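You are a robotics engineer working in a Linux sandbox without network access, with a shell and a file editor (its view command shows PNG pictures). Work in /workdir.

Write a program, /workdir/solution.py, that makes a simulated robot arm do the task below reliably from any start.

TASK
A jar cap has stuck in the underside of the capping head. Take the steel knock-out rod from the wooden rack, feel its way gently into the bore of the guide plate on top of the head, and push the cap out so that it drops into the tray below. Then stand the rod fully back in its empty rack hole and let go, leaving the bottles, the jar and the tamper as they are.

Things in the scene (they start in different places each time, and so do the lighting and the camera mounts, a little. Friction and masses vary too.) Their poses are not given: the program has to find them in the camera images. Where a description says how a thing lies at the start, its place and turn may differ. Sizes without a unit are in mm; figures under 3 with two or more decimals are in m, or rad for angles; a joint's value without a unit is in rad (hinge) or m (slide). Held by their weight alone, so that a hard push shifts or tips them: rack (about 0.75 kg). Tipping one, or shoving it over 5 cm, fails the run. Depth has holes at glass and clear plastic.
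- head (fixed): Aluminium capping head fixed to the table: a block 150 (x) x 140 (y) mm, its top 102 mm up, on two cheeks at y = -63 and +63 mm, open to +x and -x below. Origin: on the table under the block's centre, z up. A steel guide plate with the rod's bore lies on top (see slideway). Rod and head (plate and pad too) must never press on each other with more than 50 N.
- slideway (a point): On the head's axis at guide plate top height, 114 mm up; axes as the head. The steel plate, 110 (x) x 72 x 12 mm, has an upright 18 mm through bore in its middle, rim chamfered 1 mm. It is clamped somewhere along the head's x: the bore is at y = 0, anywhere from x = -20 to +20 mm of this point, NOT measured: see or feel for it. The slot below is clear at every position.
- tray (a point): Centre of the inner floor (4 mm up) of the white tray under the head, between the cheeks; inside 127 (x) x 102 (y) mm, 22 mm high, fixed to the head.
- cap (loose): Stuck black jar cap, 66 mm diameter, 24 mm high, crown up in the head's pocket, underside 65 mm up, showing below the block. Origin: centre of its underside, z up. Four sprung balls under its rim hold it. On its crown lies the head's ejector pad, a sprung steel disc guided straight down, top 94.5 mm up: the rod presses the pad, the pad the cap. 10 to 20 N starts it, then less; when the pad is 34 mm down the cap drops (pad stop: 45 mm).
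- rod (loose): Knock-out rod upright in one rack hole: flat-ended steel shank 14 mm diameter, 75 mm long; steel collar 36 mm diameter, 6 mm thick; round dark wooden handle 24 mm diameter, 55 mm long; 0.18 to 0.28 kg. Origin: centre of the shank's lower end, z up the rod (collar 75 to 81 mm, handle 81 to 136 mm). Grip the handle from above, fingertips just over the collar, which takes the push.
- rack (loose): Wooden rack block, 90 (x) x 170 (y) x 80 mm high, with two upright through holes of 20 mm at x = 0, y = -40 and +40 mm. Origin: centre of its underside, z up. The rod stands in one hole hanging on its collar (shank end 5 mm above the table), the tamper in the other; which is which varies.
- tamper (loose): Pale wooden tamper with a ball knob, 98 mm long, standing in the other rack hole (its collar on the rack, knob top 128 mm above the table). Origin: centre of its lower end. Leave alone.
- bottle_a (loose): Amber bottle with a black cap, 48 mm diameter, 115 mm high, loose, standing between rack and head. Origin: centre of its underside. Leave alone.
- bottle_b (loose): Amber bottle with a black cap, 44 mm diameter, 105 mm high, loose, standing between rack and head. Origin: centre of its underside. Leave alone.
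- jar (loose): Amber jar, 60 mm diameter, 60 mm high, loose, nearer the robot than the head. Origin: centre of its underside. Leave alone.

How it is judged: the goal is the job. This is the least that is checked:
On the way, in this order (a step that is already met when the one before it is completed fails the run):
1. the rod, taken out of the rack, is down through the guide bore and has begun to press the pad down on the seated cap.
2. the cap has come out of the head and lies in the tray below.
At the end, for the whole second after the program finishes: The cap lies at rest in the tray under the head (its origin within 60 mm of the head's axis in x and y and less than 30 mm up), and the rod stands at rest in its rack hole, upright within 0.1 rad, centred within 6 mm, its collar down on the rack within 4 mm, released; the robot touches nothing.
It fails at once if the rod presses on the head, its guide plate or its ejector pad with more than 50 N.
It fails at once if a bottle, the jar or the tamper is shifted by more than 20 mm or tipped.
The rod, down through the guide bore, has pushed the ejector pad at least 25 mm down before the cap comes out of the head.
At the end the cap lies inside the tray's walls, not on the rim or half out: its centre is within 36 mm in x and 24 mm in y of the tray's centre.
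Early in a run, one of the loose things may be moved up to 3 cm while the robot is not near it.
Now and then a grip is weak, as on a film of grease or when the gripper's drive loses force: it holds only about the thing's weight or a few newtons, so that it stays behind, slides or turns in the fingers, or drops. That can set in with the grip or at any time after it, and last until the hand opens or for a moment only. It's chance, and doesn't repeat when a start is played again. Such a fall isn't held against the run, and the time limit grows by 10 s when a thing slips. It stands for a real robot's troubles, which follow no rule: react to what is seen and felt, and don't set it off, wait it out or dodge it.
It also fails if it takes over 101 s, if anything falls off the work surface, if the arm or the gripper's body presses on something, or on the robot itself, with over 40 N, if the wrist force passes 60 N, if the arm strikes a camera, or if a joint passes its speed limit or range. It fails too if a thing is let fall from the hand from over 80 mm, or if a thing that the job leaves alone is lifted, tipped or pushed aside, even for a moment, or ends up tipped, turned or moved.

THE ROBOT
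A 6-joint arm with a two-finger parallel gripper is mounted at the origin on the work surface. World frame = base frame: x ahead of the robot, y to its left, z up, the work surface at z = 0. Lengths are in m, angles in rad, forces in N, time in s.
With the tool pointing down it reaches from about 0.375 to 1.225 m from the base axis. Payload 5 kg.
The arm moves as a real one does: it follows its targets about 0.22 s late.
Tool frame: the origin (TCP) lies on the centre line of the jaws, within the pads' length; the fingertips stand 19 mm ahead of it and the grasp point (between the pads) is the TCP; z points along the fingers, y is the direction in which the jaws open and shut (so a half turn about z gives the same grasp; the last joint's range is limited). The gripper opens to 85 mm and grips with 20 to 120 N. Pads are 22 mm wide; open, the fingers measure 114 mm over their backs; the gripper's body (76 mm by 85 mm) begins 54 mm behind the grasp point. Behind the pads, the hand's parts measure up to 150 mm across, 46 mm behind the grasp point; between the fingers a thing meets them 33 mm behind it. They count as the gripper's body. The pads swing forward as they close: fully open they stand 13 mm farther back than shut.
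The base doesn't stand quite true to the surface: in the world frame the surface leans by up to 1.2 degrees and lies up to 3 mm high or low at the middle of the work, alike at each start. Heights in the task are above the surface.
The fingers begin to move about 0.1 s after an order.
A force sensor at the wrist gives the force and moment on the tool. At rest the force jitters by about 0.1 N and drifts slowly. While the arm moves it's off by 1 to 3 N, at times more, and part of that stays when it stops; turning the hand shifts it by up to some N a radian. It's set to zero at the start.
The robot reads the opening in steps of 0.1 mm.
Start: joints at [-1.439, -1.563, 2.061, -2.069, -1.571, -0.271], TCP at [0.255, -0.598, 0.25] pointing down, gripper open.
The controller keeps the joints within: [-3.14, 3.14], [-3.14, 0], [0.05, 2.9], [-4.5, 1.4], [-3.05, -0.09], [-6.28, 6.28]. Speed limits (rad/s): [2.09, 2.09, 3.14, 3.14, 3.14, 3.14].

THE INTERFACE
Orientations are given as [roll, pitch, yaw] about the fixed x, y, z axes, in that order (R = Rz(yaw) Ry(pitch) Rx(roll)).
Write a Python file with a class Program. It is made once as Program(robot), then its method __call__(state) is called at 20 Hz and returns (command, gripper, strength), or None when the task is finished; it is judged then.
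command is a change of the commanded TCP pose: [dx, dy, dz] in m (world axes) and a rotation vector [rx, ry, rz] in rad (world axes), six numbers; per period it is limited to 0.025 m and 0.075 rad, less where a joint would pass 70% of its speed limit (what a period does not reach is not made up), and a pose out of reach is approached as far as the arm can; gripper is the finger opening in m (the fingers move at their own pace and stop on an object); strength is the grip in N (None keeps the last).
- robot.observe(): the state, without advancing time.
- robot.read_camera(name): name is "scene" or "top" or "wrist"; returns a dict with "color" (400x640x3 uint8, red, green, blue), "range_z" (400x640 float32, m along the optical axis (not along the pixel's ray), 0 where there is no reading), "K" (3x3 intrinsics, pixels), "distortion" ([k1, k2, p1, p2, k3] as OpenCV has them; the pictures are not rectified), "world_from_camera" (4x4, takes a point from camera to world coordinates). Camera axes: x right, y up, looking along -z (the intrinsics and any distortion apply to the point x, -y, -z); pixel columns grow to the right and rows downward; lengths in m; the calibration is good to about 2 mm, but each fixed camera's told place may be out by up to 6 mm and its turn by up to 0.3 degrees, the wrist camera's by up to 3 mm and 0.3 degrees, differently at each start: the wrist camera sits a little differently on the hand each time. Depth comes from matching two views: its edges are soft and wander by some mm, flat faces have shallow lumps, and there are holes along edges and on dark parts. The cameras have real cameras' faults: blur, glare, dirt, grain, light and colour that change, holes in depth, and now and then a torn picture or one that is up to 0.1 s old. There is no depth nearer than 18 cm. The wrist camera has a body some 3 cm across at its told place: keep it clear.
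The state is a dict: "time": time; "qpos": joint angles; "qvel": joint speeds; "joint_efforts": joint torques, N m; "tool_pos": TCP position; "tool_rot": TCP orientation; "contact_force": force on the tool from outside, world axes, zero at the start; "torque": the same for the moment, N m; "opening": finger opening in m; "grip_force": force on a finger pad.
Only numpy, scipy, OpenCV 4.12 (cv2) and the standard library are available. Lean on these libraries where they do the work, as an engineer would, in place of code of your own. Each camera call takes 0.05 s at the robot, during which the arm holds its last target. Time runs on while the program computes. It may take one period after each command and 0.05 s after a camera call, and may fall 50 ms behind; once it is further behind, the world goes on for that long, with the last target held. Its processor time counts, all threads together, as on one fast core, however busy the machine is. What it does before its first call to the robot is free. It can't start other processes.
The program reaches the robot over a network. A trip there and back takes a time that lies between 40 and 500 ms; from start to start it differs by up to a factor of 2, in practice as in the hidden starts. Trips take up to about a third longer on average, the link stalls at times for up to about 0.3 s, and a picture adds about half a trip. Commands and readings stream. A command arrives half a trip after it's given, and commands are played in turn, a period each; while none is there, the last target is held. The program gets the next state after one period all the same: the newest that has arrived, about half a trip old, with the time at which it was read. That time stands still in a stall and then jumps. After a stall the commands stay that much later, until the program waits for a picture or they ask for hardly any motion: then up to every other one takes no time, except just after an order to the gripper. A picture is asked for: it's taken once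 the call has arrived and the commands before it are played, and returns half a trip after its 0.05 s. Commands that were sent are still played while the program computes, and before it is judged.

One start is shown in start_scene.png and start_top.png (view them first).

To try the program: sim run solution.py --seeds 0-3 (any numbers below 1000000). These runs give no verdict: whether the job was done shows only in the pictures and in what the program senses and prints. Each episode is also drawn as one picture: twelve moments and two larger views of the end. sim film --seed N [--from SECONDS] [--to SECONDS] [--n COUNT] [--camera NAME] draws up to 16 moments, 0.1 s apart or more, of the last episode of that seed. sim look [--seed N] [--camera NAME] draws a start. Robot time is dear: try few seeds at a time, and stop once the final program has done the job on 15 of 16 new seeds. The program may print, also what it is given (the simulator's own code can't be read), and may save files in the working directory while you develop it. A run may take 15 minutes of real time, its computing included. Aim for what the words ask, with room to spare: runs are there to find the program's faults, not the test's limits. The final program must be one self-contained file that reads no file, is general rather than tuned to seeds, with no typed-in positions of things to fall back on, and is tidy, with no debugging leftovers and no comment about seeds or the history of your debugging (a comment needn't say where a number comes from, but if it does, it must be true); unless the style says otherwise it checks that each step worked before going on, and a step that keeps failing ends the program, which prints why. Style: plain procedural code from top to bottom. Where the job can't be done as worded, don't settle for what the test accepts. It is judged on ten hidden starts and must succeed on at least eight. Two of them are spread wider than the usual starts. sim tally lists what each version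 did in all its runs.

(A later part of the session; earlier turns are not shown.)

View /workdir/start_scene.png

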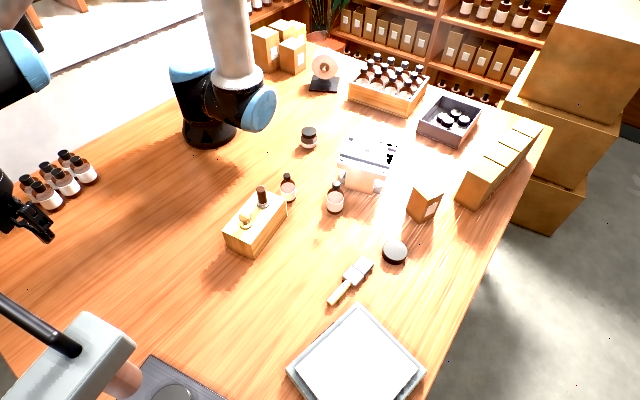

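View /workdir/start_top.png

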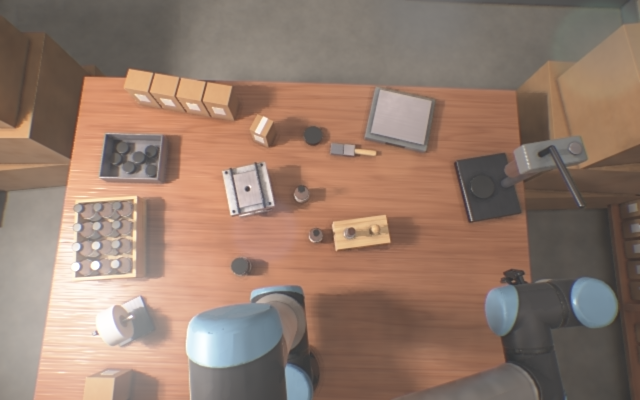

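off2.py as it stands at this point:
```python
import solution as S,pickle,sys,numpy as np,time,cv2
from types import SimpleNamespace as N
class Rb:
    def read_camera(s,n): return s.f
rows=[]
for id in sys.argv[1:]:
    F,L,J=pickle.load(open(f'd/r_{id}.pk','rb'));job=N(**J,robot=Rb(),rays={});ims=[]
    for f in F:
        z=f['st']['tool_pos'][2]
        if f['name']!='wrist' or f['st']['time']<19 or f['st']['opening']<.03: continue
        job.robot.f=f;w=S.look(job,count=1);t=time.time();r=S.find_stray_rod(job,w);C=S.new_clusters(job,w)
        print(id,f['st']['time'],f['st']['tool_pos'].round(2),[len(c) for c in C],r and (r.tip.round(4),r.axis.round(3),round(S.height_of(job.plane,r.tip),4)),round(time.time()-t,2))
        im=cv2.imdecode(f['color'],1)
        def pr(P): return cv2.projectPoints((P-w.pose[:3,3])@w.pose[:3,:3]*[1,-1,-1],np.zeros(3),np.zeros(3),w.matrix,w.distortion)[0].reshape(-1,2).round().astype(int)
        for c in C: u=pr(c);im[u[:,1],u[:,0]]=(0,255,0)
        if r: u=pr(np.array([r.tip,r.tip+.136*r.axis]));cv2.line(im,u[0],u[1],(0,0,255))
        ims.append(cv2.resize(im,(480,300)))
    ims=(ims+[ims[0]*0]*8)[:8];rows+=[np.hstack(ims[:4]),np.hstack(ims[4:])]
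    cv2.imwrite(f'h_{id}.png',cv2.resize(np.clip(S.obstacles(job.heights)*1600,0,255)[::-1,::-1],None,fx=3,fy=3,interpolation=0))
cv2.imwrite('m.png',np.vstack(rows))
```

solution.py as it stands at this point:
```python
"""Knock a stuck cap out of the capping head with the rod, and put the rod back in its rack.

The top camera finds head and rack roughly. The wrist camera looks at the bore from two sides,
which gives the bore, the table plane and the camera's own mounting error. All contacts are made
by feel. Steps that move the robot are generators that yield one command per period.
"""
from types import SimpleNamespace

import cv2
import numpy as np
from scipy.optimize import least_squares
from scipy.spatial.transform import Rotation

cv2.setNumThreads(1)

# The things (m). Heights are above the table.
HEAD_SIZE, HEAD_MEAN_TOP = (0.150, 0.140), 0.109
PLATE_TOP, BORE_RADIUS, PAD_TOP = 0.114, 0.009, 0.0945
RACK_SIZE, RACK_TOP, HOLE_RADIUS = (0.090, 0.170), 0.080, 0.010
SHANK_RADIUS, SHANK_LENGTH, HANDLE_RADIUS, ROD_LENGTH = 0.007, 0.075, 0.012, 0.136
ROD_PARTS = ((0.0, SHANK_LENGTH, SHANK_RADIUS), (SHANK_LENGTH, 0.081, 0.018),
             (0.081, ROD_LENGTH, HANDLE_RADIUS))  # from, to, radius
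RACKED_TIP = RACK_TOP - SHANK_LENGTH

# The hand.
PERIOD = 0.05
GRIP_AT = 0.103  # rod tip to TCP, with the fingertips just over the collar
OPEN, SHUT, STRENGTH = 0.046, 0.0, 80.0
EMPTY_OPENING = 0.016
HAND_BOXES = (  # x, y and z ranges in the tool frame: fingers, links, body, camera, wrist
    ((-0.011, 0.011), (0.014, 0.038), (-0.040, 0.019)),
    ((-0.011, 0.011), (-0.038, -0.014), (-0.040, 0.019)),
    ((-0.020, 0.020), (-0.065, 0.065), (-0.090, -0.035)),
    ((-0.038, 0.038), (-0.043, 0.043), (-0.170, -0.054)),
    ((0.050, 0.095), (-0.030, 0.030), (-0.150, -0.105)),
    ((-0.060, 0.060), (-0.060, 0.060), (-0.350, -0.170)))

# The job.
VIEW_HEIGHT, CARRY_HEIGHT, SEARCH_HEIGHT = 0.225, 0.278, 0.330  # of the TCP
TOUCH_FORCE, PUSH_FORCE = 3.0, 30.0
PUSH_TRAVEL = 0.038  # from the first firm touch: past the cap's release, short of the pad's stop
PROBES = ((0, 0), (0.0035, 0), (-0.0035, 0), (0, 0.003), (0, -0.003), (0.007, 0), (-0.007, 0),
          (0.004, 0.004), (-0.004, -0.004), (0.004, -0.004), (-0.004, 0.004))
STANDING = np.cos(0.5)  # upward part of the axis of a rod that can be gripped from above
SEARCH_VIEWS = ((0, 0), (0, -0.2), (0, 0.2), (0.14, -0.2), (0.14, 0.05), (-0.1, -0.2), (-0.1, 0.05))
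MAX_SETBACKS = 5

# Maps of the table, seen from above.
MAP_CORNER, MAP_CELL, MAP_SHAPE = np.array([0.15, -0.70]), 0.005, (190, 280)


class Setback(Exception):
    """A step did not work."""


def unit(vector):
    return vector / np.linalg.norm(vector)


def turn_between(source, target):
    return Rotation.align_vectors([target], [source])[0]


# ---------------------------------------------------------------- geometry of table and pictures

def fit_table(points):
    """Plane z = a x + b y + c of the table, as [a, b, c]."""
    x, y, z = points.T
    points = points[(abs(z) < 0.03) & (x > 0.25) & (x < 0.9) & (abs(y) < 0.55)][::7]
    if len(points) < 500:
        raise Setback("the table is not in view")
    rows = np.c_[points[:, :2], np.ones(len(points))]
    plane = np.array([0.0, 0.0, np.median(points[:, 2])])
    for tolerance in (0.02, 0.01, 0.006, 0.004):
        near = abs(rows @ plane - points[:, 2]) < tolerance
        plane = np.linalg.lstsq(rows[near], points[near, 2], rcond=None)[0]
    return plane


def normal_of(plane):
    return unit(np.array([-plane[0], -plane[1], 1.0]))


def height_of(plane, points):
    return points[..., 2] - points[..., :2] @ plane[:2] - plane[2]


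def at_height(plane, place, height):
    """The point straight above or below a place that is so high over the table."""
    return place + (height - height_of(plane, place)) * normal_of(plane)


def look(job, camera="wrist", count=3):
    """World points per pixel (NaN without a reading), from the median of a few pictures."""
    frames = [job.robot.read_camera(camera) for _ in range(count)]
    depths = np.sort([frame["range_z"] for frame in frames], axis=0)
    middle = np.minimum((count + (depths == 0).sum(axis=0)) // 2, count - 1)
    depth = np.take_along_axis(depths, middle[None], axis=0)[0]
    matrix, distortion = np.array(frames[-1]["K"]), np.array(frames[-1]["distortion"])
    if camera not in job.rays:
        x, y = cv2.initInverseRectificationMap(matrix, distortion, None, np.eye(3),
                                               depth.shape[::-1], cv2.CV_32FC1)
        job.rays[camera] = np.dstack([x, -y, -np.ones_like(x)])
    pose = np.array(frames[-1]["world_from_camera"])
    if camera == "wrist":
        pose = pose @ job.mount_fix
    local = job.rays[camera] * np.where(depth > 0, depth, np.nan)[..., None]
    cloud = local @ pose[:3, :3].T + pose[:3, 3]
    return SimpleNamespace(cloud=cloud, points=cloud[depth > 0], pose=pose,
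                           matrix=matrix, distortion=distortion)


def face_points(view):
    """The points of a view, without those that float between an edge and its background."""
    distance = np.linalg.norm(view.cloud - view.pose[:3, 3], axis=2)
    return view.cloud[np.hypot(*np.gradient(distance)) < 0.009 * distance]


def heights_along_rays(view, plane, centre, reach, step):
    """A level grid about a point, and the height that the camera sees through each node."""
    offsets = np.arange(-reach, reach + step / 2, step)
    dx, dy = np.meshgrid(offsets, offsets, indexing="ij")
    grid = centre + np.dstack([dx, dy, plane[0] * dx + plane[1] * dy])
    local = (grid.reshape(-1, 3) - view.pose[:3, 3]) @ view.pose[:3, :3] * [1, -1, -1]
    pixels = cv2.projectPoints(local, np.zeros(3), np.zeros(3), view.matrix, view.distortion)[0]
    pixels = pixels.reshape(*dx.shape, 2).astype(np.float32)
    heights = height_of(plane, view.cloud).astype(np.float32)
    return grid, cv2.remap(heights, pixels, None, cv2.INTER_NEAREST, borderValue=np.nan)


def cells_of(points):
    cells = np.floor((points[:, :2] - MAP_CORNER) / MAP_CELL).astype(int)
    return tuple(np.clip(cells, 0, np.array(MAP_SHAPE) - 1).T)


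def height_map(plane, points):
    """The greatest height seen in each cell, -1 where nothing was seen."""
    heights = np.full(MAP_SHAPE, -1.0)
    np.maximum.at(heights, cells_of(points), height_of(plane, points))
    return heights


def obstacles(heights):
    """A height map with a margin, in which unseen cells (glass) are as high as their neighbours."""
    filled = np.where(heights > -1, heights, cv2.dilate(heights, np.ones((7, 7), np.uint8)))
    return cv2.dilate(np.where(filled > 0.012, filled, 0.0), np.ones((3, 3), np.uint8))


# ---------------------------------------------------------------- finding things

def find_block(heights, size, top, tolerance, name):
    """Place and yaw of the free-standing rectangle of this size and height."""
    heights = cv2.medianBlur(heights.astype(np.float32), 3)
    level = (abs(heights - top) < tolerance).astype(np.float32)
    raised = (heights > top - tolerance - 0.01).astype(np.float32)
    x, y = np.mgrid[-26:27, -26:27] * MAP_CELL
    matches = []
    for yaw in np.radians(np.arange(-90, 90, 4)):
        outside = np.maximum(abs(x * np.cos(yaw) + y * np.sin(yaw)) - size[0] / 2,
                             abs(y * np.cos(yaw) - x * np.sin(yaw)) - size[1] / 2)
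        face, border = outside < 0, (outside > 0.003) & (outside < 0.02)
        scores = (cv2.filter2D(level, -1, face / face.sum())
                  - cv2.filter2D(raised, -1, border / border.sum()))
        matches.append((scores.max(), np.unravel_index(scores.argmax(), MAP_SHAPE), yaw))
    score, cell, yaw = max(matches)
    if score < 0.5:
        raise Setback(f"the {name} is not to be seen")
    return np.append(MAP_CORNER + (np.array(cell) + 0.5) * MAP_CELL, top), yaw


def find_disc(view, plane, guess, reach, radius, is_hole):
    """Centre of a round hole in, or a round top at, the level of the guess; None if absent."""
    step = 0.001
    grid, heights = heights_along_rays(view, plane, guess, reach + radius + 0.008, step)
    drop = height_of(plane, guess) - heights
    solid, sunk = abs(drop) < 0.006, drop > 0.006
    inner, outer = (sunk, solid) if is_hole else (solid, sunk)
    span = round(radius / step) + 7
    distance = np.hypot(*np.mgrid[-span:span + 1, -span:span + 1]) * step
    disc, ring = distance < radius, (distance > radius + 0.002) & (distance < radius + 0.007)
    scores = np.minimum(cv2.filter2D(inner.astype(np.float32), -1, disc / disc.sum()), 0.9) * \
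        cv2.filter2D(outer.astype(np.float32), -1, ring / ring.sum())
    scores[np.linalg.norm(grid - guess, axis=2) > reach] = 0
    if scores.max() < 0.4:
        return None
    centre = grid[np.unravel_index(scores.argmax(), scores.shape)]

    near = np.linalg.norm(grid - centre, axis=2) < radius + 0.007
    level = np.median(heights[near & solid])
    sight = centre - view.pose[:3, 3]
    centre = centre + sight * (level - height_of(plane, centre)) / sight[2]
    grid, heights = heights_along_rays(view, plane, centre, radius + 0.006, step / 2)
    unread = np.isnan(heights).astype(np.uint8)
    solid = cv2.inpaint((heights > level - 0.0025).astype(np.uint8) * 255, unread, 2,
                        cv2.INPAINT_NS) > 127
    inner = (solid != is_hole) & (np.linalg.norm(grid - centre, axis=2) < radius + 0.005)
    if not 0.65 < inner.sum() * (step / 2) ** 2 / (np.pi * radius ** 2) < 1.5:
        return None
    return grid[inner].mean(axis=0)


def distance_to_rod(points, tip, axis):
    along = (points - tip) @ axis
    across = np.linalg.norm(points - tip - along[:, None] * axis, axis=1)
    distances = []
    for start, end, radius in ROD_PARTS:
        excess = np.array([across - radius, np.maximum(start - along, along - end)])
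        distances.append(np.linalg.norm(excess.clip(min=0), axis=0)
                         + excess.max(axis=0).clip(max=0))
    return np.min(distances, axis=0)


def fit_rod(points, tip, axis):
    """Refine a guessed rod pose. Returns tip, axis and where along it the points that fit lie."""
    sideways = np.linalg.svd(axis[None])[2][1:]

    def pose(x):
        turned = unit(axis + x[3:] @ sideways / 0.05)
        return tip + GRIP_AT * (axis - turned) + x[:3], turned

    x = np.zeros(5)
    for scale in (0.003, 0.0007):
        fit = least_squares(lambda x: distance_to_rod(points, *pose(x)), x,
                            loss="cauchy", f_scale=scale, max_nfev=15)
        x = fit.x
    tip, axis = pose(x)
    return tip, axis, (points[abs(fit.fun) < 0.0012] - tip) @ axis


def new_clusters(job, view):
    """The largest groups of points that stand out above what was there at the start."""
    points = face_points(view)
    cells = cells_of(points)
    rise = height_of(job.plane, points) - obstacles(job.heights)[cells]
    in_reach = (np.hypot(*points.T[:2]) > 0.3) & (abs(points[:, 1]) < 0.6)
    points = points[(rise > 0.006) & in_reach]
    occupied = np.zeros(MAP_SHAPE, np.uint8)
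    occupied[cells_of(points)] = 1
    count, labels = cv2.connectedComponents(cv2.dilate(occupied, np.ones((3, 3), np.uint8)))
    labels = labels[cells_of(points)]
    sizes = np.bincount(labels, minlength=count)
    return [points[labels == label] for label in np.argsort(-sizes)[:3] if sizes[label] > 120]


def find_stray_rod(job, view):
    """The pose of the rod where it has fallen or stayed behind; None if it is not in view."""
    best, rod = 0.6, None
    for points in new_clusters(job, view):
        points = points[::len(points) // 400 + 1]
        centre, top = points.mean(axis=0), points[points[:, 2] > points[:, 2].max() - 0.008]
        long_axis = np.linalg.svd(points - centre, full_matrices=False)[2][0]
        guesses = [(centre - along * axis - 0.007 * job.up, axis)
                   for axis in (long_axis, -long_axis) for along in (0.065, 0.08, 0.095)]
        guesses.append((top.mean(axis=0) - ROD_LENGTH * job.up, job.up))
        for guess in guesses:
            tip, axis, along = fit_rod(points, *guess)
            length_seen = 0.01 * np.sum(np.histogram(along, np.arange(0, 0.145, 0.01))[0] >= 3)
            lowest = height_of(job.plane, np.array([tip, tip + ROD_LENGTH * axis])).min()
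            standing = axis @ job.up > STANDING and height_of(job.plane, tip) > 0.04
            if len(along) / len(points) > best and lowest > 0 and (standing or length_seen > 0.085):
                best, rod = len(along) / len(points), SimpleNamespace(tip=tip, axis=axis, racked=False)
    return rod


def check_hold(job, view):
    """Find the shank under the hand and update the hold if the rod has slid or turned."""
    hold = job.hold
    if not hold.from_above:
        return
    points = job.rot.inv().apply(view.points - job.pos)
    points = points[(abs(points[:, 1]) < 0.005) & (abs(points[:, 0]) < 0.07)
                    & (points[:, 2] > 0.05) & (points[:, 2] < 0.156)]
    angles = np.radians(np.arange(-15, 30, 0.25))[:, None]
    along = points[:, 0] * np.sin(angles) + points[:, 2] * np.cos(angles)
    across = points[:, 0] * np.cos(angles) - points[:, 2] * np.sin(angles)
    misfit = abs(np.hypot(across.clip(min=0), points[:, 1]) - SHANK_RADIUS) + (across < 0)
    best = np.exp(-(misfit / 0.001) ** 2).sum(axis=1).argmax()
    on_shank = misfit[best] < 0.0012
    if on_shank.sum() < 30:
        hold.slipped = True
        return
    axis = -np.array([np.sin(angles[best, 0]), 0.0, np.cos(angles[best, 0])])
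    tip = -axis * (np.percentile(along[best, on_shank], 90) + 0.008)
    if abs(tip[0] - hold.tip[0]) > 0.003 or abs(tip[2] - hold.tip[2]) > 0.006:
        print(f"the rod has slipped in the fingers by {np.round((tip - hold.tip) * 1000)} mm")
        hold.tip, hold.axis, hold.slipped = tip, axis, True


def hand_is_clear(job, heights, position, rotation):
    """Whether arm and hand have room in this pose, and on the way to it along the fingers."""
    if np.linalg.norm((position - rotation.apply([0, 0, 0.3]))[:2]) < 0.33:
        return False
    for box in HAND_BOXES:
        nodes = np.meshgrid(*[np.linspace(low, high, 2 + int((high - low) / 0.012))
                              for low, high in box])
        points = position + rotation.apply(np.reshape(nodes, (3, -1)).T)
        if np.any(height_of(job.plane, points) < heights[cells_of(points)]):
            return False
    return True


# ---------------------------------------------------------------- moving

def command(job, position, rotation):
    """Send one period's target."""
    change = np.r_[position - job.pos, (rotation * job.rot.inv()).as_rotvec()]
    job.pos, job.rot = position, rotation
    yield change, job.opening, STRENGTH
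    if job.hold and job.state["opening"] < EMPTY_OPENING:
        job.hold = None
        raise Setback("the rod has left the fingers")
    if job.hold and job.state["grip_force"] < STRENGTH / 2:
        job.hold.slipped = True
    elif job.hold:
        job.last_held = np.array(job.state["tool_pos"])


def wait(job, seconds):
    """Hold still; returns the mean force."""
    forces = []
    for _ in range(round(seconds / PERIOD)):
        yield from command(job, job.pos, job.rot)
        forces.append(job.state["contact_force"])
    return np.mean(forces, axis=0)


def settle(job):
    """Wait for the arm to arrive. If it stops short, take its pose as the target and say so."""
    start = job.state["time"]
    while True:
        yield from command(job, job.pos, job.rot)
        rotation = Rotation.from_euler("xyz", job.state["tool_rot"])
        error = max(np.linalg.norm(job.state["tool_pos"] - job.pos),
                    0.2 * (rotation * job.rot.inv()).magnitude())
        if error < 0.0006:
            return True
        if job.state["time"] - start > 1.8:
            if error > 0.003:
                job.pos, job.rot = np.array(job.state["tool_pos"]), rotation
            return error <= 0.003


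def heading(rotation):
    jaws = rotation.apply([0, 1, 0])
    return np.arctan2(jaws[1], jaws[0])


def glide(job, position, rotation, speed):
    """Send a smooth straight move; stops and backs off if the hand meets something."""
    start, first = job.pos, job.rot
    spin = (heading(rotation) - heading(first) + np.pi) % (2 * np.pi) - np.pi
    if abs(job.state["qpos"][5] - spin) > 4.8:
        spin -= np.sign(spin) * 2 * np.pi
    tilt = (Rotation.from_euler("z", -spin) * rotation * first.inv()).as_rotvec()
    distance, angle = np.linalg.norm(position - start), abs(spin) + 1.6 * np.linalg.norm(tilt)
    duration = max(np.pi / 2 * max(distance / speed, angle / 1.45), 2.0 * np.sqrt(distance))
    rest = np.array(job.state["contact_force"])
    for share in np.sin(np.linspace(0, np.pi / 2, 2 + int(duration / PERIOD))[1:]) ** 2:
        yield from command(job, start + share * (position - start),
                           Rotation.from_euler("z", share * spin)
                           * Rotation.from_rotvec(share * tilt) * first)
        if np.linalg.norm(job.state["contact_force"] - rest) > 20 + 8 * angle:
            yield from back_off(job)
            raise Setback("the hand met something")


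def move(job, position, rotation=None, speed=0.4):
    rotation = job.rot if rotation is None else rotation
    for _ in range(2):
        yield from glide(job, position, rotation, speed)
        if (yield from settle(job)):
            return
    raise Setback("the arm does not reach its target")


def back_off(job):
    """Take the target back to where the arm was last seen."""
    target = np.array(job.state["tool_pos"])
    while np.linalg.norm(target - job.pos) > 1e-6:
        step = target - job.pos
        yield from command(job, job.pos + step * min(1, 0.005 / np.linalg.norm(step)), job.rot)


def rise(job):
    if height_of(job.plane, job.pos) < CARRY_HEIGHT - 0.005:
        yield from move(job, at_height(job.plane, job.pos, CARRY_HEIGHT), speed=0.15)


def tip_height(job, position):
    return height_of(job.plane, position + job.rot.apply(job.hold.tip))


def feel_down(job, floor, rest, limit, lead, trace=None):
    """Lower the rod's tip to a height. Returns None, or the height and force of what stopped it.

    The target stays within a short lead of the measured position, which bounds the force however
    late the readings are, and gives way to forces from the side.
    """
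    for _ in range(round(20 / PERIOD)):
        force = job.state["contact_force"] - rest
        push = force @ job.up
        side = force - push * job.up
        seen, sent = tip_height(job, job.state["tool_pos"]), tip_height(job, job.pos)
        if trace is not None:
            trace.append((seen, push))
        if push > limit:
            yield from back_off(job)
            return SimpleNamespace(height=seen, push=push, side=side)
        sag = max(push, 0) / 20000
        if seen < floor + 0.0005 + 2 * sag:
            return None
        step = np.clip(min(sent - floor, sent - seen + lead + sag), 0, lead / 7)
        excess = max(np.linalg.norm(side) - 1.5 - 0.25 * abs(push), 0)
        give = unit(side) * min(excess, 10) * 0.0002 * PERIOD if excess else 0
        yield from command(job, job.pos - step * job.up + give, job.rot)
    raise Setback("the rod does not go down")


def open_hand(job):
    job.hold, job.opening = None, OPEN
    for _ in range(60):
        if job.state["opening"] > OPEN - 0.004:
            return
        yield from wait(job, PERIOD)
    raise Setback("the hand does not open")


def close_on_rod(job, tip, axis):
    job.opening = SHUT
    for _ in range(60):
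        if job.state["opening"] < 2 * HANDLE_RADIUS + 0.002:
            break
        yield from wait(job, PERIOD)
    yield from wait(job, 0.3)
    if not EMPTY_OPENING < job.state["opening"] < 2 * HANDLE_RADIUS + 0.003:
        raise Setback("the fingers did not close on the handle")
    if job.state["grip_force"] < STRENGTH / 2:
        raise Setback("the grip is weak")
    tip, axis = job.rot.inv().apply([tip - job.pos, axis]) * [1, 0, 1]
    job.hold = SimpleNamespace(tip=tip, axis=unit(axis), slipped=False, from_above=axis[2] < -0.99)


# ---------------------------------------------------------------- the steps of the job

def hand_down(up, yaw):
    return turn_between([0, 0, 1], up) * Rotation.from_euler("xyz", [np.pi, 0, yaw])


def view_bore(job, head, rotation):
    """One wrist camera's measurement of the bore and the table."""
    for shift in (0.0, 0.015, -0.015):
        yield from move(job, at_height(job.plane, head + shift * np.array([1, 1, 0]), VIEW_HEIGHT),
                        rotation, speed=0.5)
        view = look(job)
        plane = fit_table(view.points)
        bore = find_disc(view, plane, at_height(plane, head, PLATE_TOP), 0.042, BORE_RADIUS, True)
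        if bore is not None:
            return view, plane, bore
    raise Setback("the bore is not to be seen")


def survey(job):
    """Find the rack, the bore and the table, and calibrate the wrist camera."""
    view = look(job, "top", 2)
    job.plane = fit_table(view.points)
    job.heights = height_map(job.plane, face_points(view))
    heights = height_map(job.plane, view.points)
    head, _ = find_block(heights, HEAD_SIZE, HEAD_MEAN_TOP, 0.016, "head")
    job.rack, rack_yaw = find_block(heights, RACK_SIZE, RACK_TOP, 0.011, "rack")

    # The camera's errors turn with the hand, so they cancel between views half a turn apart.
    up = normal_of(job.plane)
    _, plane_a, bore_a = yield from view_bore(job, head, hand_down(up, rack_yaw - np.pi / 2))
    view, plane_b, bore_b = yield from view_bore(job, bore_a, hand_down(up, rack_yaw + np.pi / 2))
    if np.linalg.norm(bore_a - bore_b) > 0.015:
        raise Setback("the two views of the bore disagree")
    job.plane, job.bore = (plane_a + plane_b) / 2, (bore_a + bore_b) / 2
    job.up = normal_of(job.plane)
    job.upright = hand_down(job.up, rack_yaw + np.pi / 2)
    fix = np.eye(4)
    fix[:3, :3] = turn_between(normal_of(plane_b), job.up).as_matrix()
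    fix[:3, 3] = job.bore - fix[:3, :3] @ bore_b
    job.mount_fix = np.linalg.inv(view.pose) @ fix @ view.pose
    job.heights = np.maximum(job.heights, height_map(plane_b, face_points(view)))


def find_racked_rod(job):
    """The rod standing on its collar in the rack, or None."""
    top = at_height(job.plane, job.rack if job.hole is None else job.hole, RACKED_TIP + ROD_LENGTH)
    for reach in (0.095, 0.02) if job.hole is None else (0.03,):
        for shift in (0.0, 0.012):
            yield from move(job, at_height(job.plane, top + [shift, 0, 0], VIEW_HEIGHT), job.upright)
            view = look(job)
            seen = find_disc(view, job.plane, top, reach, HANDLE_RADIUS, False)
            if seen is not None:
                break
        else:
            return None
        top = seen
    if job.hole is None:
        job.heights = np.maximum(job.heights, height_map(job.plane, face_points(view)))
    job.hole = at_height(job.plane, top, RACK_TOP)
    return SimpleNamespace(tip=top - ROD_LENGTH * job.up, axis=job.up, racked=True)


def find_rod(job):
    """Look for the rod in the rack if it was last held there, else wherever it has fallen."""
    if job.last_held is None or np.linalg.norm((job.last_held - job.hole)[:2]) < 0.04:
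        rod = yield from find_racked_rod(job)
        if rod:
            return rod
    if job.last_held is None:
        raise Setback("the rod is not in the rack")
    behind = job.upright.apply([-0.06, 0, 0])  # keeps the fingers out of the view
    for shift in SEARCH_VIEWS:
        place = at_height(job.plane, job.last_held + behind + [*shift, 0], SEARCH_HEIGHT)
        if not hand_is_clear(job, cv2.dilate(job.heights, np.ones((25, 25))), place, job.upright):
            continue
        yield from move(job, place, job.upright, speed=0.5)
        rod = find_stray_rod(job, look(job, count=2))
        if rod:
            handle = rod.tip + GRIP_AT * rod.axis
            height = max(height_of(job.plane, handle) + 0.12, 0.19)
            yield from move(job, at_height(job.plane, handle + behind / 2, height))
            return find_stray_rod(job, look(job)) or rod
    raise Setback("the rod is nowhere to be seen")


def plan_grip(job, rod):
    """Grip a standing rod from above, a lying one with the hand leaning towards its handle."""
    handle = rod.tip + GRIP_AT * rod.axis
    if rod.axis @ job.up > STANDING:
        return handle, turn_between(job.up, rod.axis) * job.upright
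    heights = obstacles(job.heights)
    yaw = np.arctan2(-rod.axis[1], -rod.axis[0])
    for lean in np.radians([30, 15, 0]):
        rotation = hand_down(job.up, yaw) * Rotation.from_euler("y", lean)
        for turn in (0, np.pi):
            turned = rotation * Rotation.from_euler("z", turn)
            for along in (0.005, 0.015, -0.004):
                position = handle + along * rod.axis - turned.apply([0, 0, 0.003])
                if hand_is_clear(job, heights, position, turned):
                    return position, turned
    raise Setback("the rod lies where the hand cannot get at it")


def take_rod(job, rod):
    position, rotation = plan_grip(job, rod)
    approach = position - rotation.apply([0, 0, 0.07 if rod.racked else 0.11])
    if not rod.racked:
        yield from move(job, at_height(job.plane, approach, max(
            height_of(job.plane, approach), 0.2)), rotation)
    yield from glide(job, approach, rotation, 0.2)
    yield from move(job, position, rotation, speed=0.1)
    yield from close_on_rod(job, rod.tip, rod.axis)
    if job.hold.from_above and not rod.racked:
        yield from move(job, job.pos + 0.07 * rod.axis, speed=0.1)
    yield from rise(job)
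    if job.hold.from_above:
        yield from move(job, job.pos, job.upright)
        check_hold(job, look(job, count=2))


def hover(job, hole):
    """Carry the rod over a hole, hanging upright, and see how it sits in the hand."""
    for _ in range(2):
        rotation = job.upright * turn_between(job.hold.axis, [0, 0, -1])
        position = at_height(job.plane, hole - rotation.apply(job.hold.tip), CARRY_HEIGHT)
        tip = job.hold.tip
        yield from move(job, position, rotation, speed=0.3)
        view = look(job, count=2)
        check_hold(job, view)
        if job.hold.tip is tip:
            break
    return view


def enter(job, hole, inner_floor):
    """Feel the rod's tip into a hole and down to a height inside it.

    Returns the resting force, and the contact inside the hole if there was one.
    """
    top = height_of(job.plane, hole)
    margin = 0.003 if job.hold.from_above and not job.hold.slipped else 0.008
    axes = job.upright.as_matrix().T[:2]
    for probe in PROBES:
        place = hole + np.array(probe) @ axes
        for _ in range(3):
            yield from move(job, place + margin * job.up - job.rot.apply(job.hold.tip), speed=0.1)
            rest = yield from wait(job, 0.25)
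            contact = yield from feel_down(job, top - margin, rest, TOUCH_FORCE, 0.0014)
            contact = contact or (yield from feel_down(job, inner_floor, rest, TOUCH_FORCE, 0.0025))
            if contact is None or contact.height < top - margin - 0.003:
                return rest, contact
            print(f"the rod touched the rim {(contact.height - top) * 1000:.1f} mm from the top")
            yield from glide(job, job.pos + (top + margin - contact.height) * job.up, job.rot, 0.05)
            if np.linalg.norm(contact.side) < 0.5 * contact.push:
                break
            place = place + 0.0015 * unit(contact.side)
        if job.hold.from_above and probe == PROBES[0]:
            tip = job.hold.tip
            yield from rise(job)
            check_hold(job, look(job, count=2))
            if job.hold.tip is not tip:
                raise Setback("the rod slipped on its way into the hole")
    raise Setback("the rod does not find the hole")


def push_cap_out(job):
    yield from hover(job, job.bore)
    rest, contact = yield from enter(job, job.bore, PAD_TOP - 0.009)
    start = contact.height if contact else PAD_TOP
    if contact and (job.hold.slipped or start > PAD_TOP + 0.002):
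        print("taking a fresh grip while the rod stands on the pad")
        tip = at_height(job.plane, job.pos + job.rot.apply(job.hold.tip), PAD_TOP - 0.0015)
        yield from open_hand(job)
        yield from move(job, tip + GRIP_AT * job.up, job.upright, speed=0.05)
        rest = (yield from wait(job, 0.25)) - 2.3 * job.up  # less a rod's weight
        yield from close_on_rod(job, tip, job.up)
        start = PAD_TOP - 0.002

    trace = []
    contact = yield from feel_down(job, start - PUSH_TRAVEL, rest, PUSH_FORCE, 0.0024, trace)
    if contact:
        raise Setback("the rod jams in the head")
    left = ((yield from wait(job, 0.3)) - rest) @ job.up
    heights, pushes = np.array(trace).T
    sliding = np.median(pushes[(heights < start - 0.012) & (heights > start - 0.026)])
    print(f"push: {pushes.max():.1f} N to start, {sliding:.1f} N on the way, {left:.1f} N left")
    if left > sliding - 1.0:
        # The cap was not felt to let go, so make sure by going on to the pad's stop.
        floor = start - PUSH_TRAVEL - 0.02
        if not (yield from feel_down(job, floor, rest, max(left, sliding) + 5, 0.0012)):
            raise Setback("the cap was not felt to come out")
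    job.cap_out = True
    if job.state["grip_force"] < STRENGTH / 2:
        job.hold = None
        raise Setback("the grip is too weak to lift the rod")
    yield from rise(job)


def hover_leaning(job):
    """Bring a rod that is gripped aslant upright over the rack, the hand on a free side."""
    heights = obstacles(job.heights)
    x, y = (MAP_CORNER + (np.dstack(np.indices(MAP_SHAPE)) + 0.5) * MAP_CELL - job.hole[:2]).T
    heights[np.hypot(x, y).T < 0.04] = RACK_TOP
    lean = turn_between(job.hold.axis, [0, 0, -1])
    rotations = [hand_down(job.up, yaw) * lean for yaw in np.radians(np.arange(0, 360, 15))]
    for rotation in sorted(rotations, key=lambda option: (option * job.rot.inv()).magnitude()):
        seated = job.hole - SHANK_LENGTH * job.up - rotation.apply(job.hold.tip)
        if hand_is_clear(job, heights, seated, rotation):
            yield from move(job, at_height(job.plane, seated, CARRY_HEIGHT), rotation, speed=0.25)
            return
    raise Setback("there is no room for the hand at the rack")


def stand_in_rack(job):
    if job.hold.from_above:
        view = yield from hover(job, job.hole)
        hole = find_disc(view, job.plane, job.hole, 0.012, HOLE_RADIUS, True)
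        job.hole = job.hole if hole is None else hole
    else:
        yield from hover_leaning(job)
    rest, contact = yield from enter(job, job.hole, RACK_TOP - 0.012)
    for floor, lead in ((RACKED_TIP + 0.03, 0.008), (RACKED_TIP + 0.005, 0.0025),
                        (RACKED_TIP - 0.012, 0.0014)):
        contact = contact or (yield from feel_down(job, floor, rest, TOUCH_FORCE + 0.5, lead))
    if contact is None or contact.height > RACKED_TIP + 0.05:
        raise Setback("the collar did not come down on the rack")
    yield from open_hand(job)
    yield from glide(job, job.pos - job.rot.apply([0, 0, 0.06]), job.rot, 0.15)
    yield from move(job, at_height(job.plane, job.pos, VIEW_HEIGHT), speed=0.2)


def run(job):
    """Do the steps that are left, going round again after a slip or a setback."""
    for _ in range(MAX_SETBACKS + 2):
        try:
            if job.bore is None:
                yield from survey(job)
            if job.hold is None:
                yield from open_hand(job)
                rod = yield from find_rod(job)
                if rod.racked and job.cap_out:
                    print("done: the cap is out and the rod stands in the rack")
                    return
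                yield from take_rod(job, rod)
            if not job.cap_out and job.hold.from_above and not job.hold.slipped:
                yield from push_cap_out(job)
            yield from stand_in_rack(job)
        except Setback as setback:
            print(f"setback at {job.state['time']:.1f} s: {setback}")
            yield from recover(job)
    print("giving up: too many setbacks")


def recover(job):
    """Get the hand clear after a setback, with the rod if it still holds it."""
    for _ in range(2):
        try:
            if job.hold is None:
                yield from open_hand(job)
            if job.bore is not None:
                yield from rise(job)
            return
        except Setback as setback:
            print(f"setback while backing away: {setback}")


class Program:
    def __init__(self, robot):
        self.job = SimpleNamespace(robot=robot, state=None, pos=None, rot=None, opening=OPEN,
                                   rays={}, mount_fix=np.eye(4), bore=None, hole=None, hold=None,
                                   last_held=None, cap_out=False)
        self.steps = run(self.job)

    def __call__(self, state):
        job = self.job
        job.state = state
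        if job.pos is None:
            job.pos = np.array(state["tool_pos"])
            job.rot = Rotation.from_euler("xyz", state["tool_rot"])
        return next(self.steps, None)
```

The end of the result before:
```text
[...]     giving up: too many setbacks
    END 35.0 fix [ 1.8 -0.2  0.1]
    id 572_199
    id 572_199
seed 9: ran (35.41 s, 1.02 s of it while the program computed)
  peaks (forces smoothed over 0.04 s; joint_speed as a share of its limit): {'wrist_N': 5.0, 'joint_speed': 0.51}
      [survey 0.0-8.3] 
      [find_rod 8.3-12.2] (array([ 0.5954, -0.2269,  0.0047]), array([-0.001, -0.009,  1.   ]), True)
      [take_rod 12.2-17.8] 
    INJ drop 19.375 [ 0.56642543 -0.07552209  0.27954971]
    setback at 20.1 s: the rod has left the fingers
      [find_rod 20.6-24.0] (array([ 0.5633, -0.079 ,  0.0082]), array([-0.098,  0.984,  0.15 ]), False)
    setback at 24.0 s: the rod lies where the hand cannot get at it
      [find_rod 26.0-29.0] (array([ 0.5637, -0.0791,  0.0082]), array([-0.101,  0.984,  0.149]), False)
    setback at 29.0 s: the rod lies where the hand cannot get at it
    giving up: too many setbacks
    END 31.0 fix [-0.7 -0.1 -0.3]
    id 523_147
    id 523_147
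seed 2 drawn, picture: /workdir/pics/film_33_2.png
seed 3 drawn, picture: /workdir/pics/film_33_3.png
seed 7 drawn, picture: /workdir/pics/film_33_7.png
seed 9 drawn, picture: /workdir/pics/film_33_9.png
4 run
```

```bash
cd /workdir; python3 off2.py 572_199 523_147 2>/dev/null; python3 -c "
import cv2,numpy as np
a=cv2.imread('m.png');b=np.hstack([cv2.imread('h_572_199.png'),cv2.imread('h_523_147.png')])
cv2.imwrite('m.png',np.vstack([a[:300,:1680],a[600:900,:1680],b]))"; sim film --seed 2 --from 47 --to 80 --n 12
```

View /workdir/m.png

View /workdir/pics/film_33_3.png

```text
572_199 25.1167 [ 0.46 -0.34  0.33] [483] (array([ 0.4831, -0.282 ,  0.0038]), array([ 0.983, -0.113,  0.146]), np.float64(0.0065)) 0.17
572_199 27.175 [ 0.58 -0.32  0.19] [839] (array([ 0.4848, -0.2827,  0.0046]), array([ 0.984, -0.103,  0.147]), np.float64(0.0072)) 0.15
572_199 30.75 [ 0.46 -0.34  0.33] [478] (array([ 0.4828, -0.2829,  0.0037]), array([ 0.983, -0.103,  0.153]), np.float64(0.0064)) 0.16
572_199 32.825 [ 0.58 -0.33  0.19] [851] (array([ 0.4835, -0.2825,  0.0046]), array([ 0.984, -0.104,  0.144]), np.float64(0.0073)) 0.17
572_199 38.7 [0.77 0.15 0.22] [468, 346, 268] None 0.45
523_147 22.1667 [ 0.54 -0.08  0.33] [645] (array([ 0.5655, -0.0789,  0.008 ]), array([-0.107,  0.982,  0.156]), np.float64(0.0065)) 0.15
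523_147 23.975 [ 0.54 -0.01  0.19] [1189] (array([ 0.5636, -0.0793,  0.0081]), array([-0.101,  0.983,  0.151]), np.float64(0.0066)) 0.16
523_147 27.2333 [ 0.54 -0.08  0.33] [604] (array([ 0.5648, -0.077 ,  0.0088]), array([-0.108,  0.983,  0.15 ]), np.float64(0.0072)) 0.16
523_147 29.025 [ 0.54 -0.01  0.19] [1216] (array([ 0.5638, -0.079 ,  0.008 ]), array([-0.103,  0.983,  0.152]), np.float64(0.0065)) 0.16
523_147 33.8667 [0.71 0.2  0.22] [763, 599, 235] (array([ 0.5657, -0.0775,  0.0088]), array([-0.11 ,  0.984,  0.144]), np.float64(0.0072)) 0.4
picture: /workdir/pics/part_2_2.png
```

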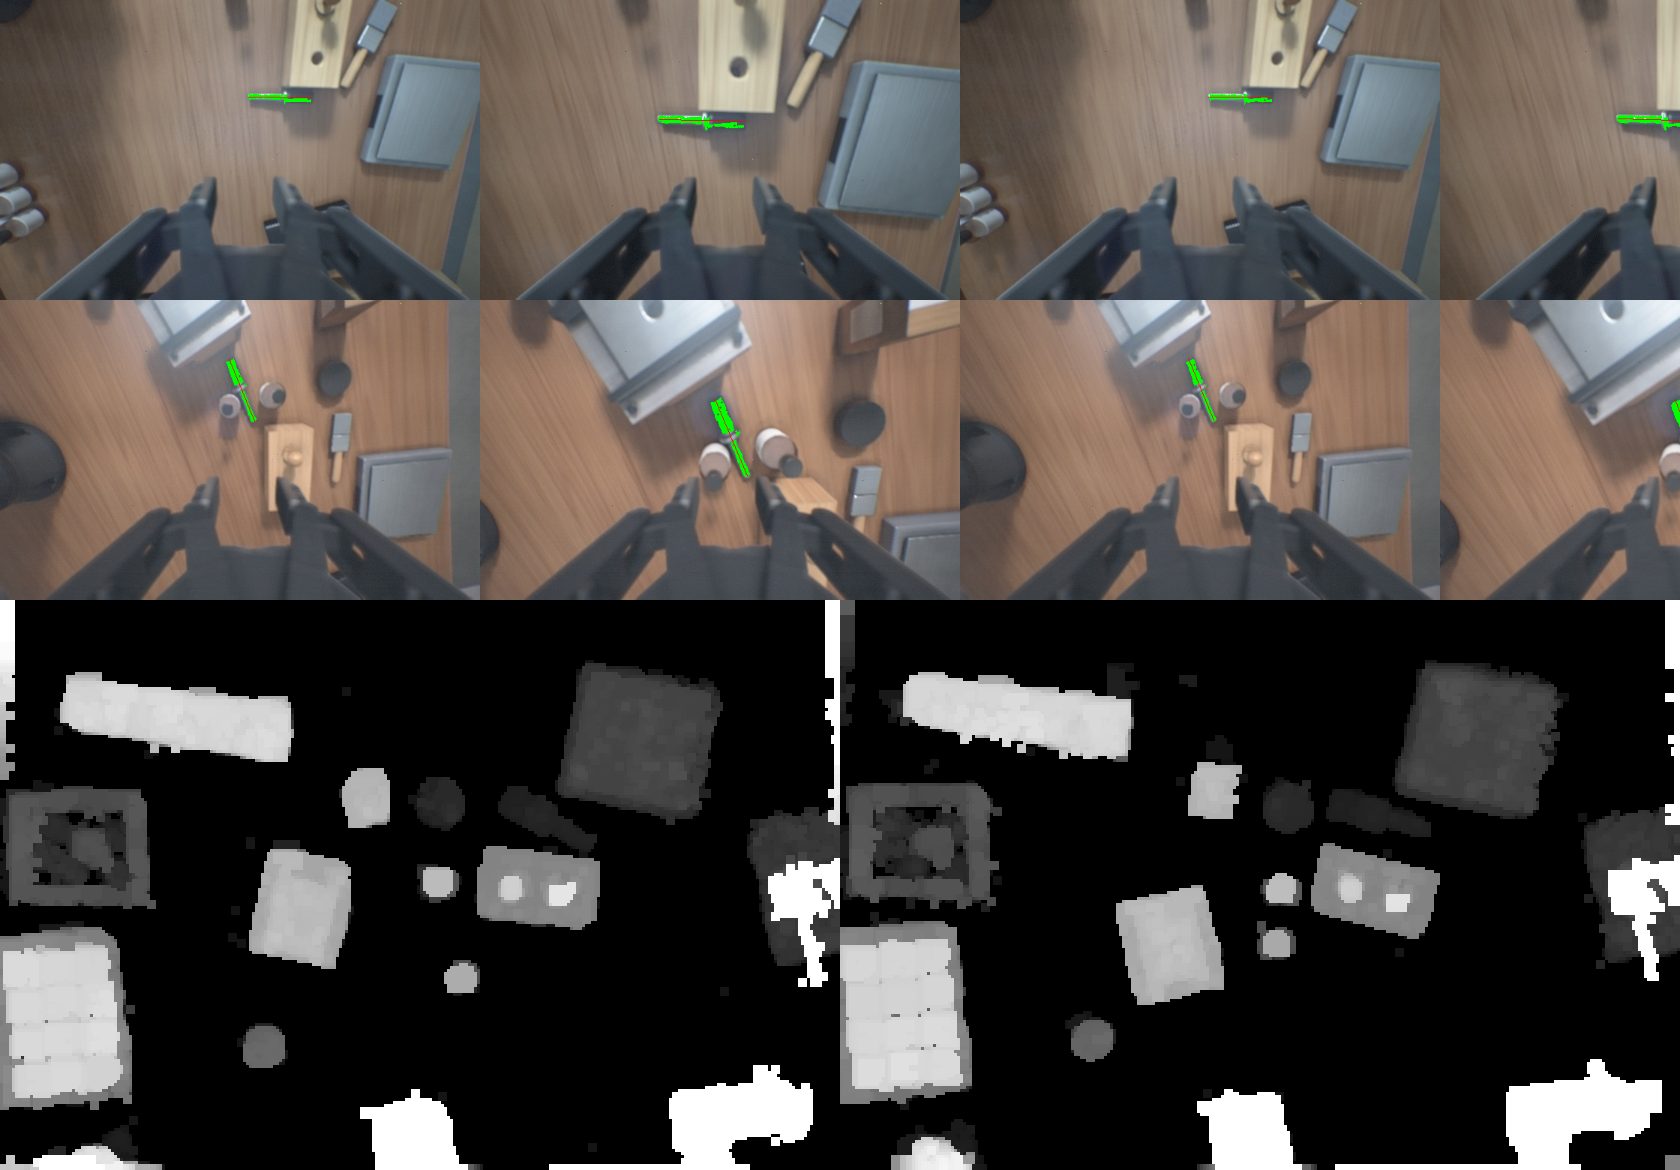

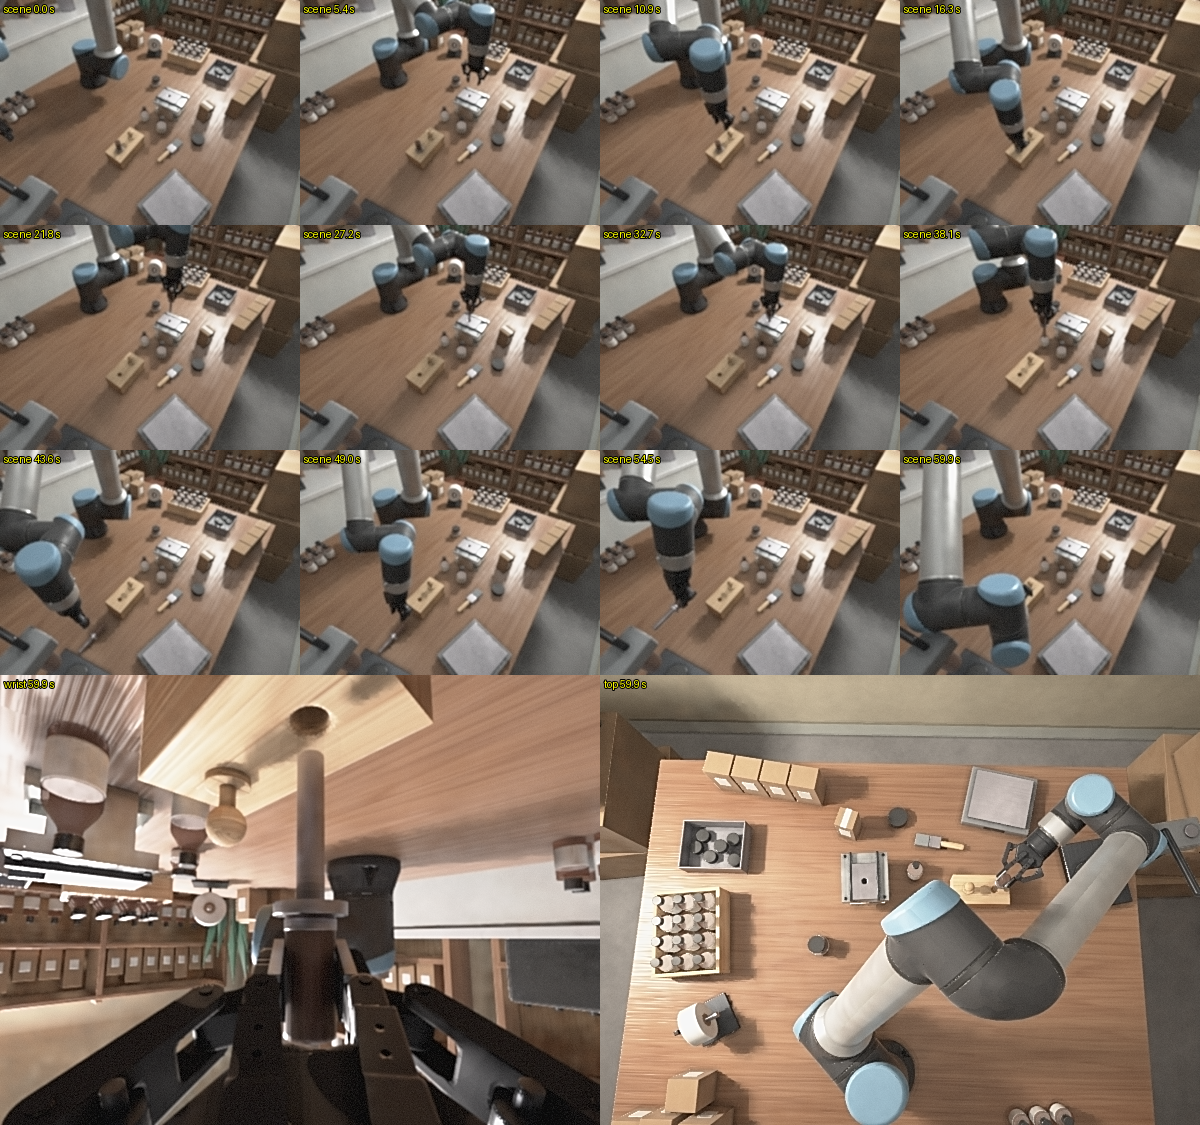

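```bash
cd /workdir; python3 - <<'E'
s=open('solution.py').read()
def rep(a,b):
    global s
    assert s.count(a)==1,a
    s=s.replace(a,b)
def between(a,b,new):
    global s
    i=s.index(a);j=s.index(b);s=s[:i]+new+s[j:]
between("def hand_is_clear","# ---------------------------------------------------------------- moving",'''def box_points(box):
    nodes = np.meshgrid(*[np.linspace(low, high, 2 + int((high - low) / 0.012)) for low, high in box])
    return np.reshape(nodes, (3, -1)).T


def hand_is_clear(job, heights, position, rotation):
    """Whether the hand, the wrist joints and the forearm's end have room in this pose."""
    fingers = rotation.apply([0, 0, 1])
    wrist = position - 0.3 * fingers
    left = unit(np.cross([0, 0, 1], wrist))
    if np.linalg.norm(wrist[:2]) < 0.33 or abs(fingers @ left) > 0.85:
        return False
    inner_wrist = wrist - 0.12 * unit(np.cross(fingers, left))
    joint = box_points(((-0.12, 0.12), (-0.12, 0.12), (-0.08, -0.08)))
    points = np.vstack([position + rotation.apply(box_points(box)) for box in HAND_BOXES]
                       + [inner_wrist + joint, inner_wrist - 0.15 * left + joint])
    return np.all(height_of(job.plane, points) >= heights[cells_of(points)])


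''')
rep('''    """A step did not work."""
''','''    """A step did not work, and may be tried again."""


class DeadEnd(Exception):
    """The job cannot go on."""
''')
rep('Setback("the rod is nowhere','DeadEnd("the rod is nowhere')
rep('Setback("the rod lies where','DeadEnd("the rod lies where')
rep('Setback("there is no room','DeadEnd("there is no room')
rep('''        yield from command(job, start + share * (position - start),
                           Rotation.from_euler("z", share * spin)
''','''        point = start + share * (position - start)
        point[:2] *= max(1.0, least_radius / np.linalg.norm(point[:2]))
        yield from command(job, point, Rotation.from_euler("z", share * spin)
''')
rep('''    rest = np.array(job.state["contact_force"])
    for share''','''    least_radius = min(0.42, np.linalg.norm(start[:2]), np.linalg.norm(position[:2]))
    rest = np.array(job.state["contact_force"])
    for share''')
rep('"""Send a smooth straight move; stops','"""Send a smooth move that keeps off the base; stops')
rep('''def find_rod(job):''','''def is_over_rack_hole(job, position):
    return np.linalg.norm((position - job.hole)[:2]) < 0.04


def find_rod(job):''')
rep("np.linalg.norm((job.last_held - job.hole)[:2]) < 0.04","is_over_rack_hole(job, job.last_held)")
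between("def run(job)","class Program",'''def recover(job):
    """Get the hand clear after a setback, with the rod if it still holds it."""
    for _ in range(2):
        try:
            if job.hold is None:
                yield from open_hand(job)
            if job.bore is not None:
                yield from rise(job)
            return
        except Setback as setback:
            print(f"setback while backing away: {setback}")


def run(job):
    """Do the steps that are left, going round again after a slip or a setback."""
    for _ in range(MAX_ROUNDS):
        try:
            if job.bore is None:
                yield from survey(job)
            if job.hold is None:
                yield from open_hand(job)
                rod = yield from find_rod(job)
                if rod.racked and job.cap_out:
                    print("done: the cap is out and the rod stands in the rack")
                    return
                yield from take_rod(job, rod)
            # A poor grip is renewed by standing the rod in the rack and taking it again.
            poor_grip = not job.hold.from_above or (job.hold.slipped
                                                    and is_over_rack_hole(job, job.pos))
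            if not job.cap_out and not poor_grip:
                yield from push_cap_out(job)
            yield from stand_in_rack(job)
        except Setback as setback:
            print(f"setback at {job.state['time']:.1f} s: {setback}")
            yield from recover(job)
        except DeadEnd as dead_end:
            print(f"giving up: {dead_end}")
            return
    print("giving up: too many setbacks")


''')
rep("MAX_SETBACKS = 5","MAX_ROUNDS = 7")
rep("(RACKED_TIP + 0.005, 0.0025)","(RACKED_TIP + 0.004, 0.003)")
open('solution.py','w').write(s)
E
cat > off3.py <<'E'
import pickle,sys,numpy as np,glob,cv2,re
from types import SimpleNamespace as N
from scipy.spatial.transform import Rotation as R
src=open('solution.py').read()
src=src.replace("    score, cell, yaw = max(matches)\n","    score, cell, yaw = max(matches)\n    LOG.append((name,round(float(score),2),round(float(max([m[0] for m in matches if np.hypot(*np.subtract(m[1],cell))>12]+[0])),2)))\n")
src=src.replace("    if scores.max() < 0.4:","    LOG.append(round(float(scores.max()),2))\n    if scores.max() < 0.4:").replace("    if not 0.65 < inner","    LOG.append('a%.2f'%(inner.sum() * (step / 2) ** 2 / (np.pi * radius ** 2)))\n    if not 0.65 < inner")
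src=src.replace("    if abs(tip[0] - hold.tip[0])","    LOG.append('tip %.1f %.0f n%d'%(tip[0]*1e3,tip[2]*1e3,on_shank.sum()))\n    if abs(tip[0] - hold.tip[0])")
G={'LOG':[]};exec(src,G);S=N(**G)
class Rb:
    def read_camera(s,n): return s.f
for p in sorted(glob.glob('d/r_*')):
    F,L,J=pickle.load(open(p,'rb'));job=N(**J,robot=Rb(),rays={});last=None;G['LOG'].clear()
    for f in F:
        if f['st']['time']==last or f['st']['time']>62: continue
        last=f['st']['time'];job.robot.f=f;job.mount_fix=f['fix'];w=S.look(job,f['name'],1);st=f['st'];job.pos=st['tool_pos'];job.rot=R.from_euler('xyz',st['tool_rot'])
        if f['name']=='top':
            pl=S.fit_table(w.points);H=S.height_map(pl,w.points);h=S.find_block(H,S.HEAD_SIZE,.109,.016,'h');r=S.find_block(H,S.RACK_SIZE,.08,.011,'r')
            for c,a in((h,(S.HEAD_SIZE,.109,.016,'h2')),(r,(S.RACK_SIZE,.08,.011,'r2'))):
                H2=H.copy();i,j=S.cells_of(c[0][None]);H2[i[0]-20:i[0]+20,j[0]-20:j[0]+20]=0
                try:S.find_block(H2,*a)
                except S.Setback:pass
        elif st['opening']<.03: job.hold=N(from_above=True,tip=np.array([0,0,.103]),slipped=False);S.check_hold(job,w)
        elif last<9.6:S.find_disc(w,job.plane,job.bore,.042,.009,True)
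        elif job.pos[2]<.24 and np.linalg.norm((job.pos-job.hole)[:2])<.07:S.find_disc(w,job.plane,S.at_height(job.plane,job.hole,.141),.03,.012,False)
    print(p[4:],*G['LOG'])
E
python3 off3.py
```

```text
476_22.pk ('h', 0.89, 0.0) ('r', 0.79, 0.0) ('h2', 0.17, 0.0) ('r2', 0.18, 0.16) 0.88 a1.09 0.88 a1.03 0.88 a0.84 0.9 a0.88 tip -1.3 102 n165 tip -1.3 103 n170 tip -1.8 103 n160 tip -2.2 103 n167
476_27.pk ('h', 0.9, 0.0) ('r', 0.78, 0.0) ('h2', 0.18, 0.0) ('r2', 0.15, 0.12) 0.86 a1.03 0.87 a1.03 0.89 a0.83 0.89 a0.87 tip -1.3 103 n174 tip -1.3 101 n154
508_199.pk ('h', 0.89, 0.0) ('r', 0.77, 0.0) ('h2', 0.13, 0.1) ('r2', 0.21, 0.1) 0.9 a1.07 0.85 a1.03 0.9 a0.87 0.89 a0.88 tip -1.8 103 n156 tip -1.4 104 n166 tip -1.8 102 n160 0.9 a0.90
515_198.pk ('h', 0.93, 0.0) ('r', 0.77, 0.0) ('h2', 0.18, 0.17) ('r2', 0.16, 0.15) 0.89 a1.04 0.9 a1.09 0.88 a0.82 0.9 a0.85 0.9 a0.88 tip -1.8 102 n149 tip -1.3 101 n151 tip -1.8 101 n133
519_193.pk ('h', 0.86, 0.0) ('r', 0.74, 0.0) ('h2', 0.18, 0.17) ('r2', 0.18, 0.13) 0.87 a1.03 0.89 a1.07 0.87 a0.80 0.89 a0.88 tip -0.9 101 n146
523_147.pk ('h', 0.89, 0.0) ('r', 0.77, 0.0) ('h2', 0.13, 0.12) ('r2', 0.16, 0.14) 0.9 a1.09 0.83 a0.98 0.86 a0.87 0.89 a0.84 tip -1.4 104 n158
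558_65.pk ('h', 0.9, 0.0) ('r', 0.72, 0.0) ('h2', 0.19, 0.18) ('r2', 0.16, 0.09) 0.85 a1.03 0.9 a1.12 0.85 a0.91 0.89 a0.90 tip -1.4 104 n161 tip -1.4 103 n158
558_66.pk ('h', 0.91, 0.0) ('r', 0.78, 0.0) ('h2', 0.17, 0.16) ('r2', 0.15, 0.07) 0.83 a1.00 0.9 a1.10 0.88 a0.94 0.89 a0.90 tip -1.8 104 n164 tip -1.3 102 n160 tip -2.2 102 n163 0.89 a0.90
566_145.pk ('h', 0.91, 0.0) ('r', 0.75, 0.0) ('h2', 0.17, 0.16) ('r2', 0.18, 0.11) 0.87 a1.04 0.9 a1.11 0.86 a0.91 0.89 a0.91 tip -0.9 100 n152 tip -0.9 102 n163 tip -0.9 101 n168 0.9 a0.90
568_125.pk ('h', 0.92, 0.0) ('r', 0.77, 0.0) ('h2', 0.15, 0.15) ('r2', 0.18, 0.16) 0.9 a1.06 0.9 a1.04 0.9 a0.89 0.89 a0.91 tip -1.3 102 n140 tip -0.9 102 n146 tip -1.3 103 n146 0.89 a0.88
569_125.pk ('h', 0.89, 0.0) ('r', 0.77, 0.0) ('h2', 0.17, 0.16) ('r2', 0.14, 0.14) 0.9 a1.10 0.89 a1.07 0.89 a0.92 0.9 a0.89 tip -0.9 101 n141 tip -0.9 103 n147 tip -1.8 103 n154 0.9 a0.88
572_199.pk ('h', 0.93, 0.0) ('r', 0.78, 0.0) ('h2', 0.16, 0.15) ('r2', 0.17, 0.11) 0.86 a1.09 0.86 a1.04 0.85 a0.95 0.9 a0.91 tip -0.9 101 n169
631_206.pk ('h', 0.87, 0.0) ('r', 0.8, 0.0) ('h2', 0.17, 0.0) ('r2', 0.18, 0.18) 0.86 a1.00 0.9 a1.06 0.9 a0.85 0.89 a0.86 tip -1.3 102 n160 tip -1.8 103 n172 tip -2.1 98 n166 0.89 a0.86
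657_38.pk ('h', 0.86, 0.0) ('r', 0.83, 0.0) ('h2', 0.16, 0.15) ('r2', 0.17, 0.15) 0.9 a1.04 0.88 a1.09 0.9 a0.88 0.9 a0.91 tip -1.3 102 n149 tip -1.4 103 n145 tip -1.8 101 n163 0.9 a0.94
```

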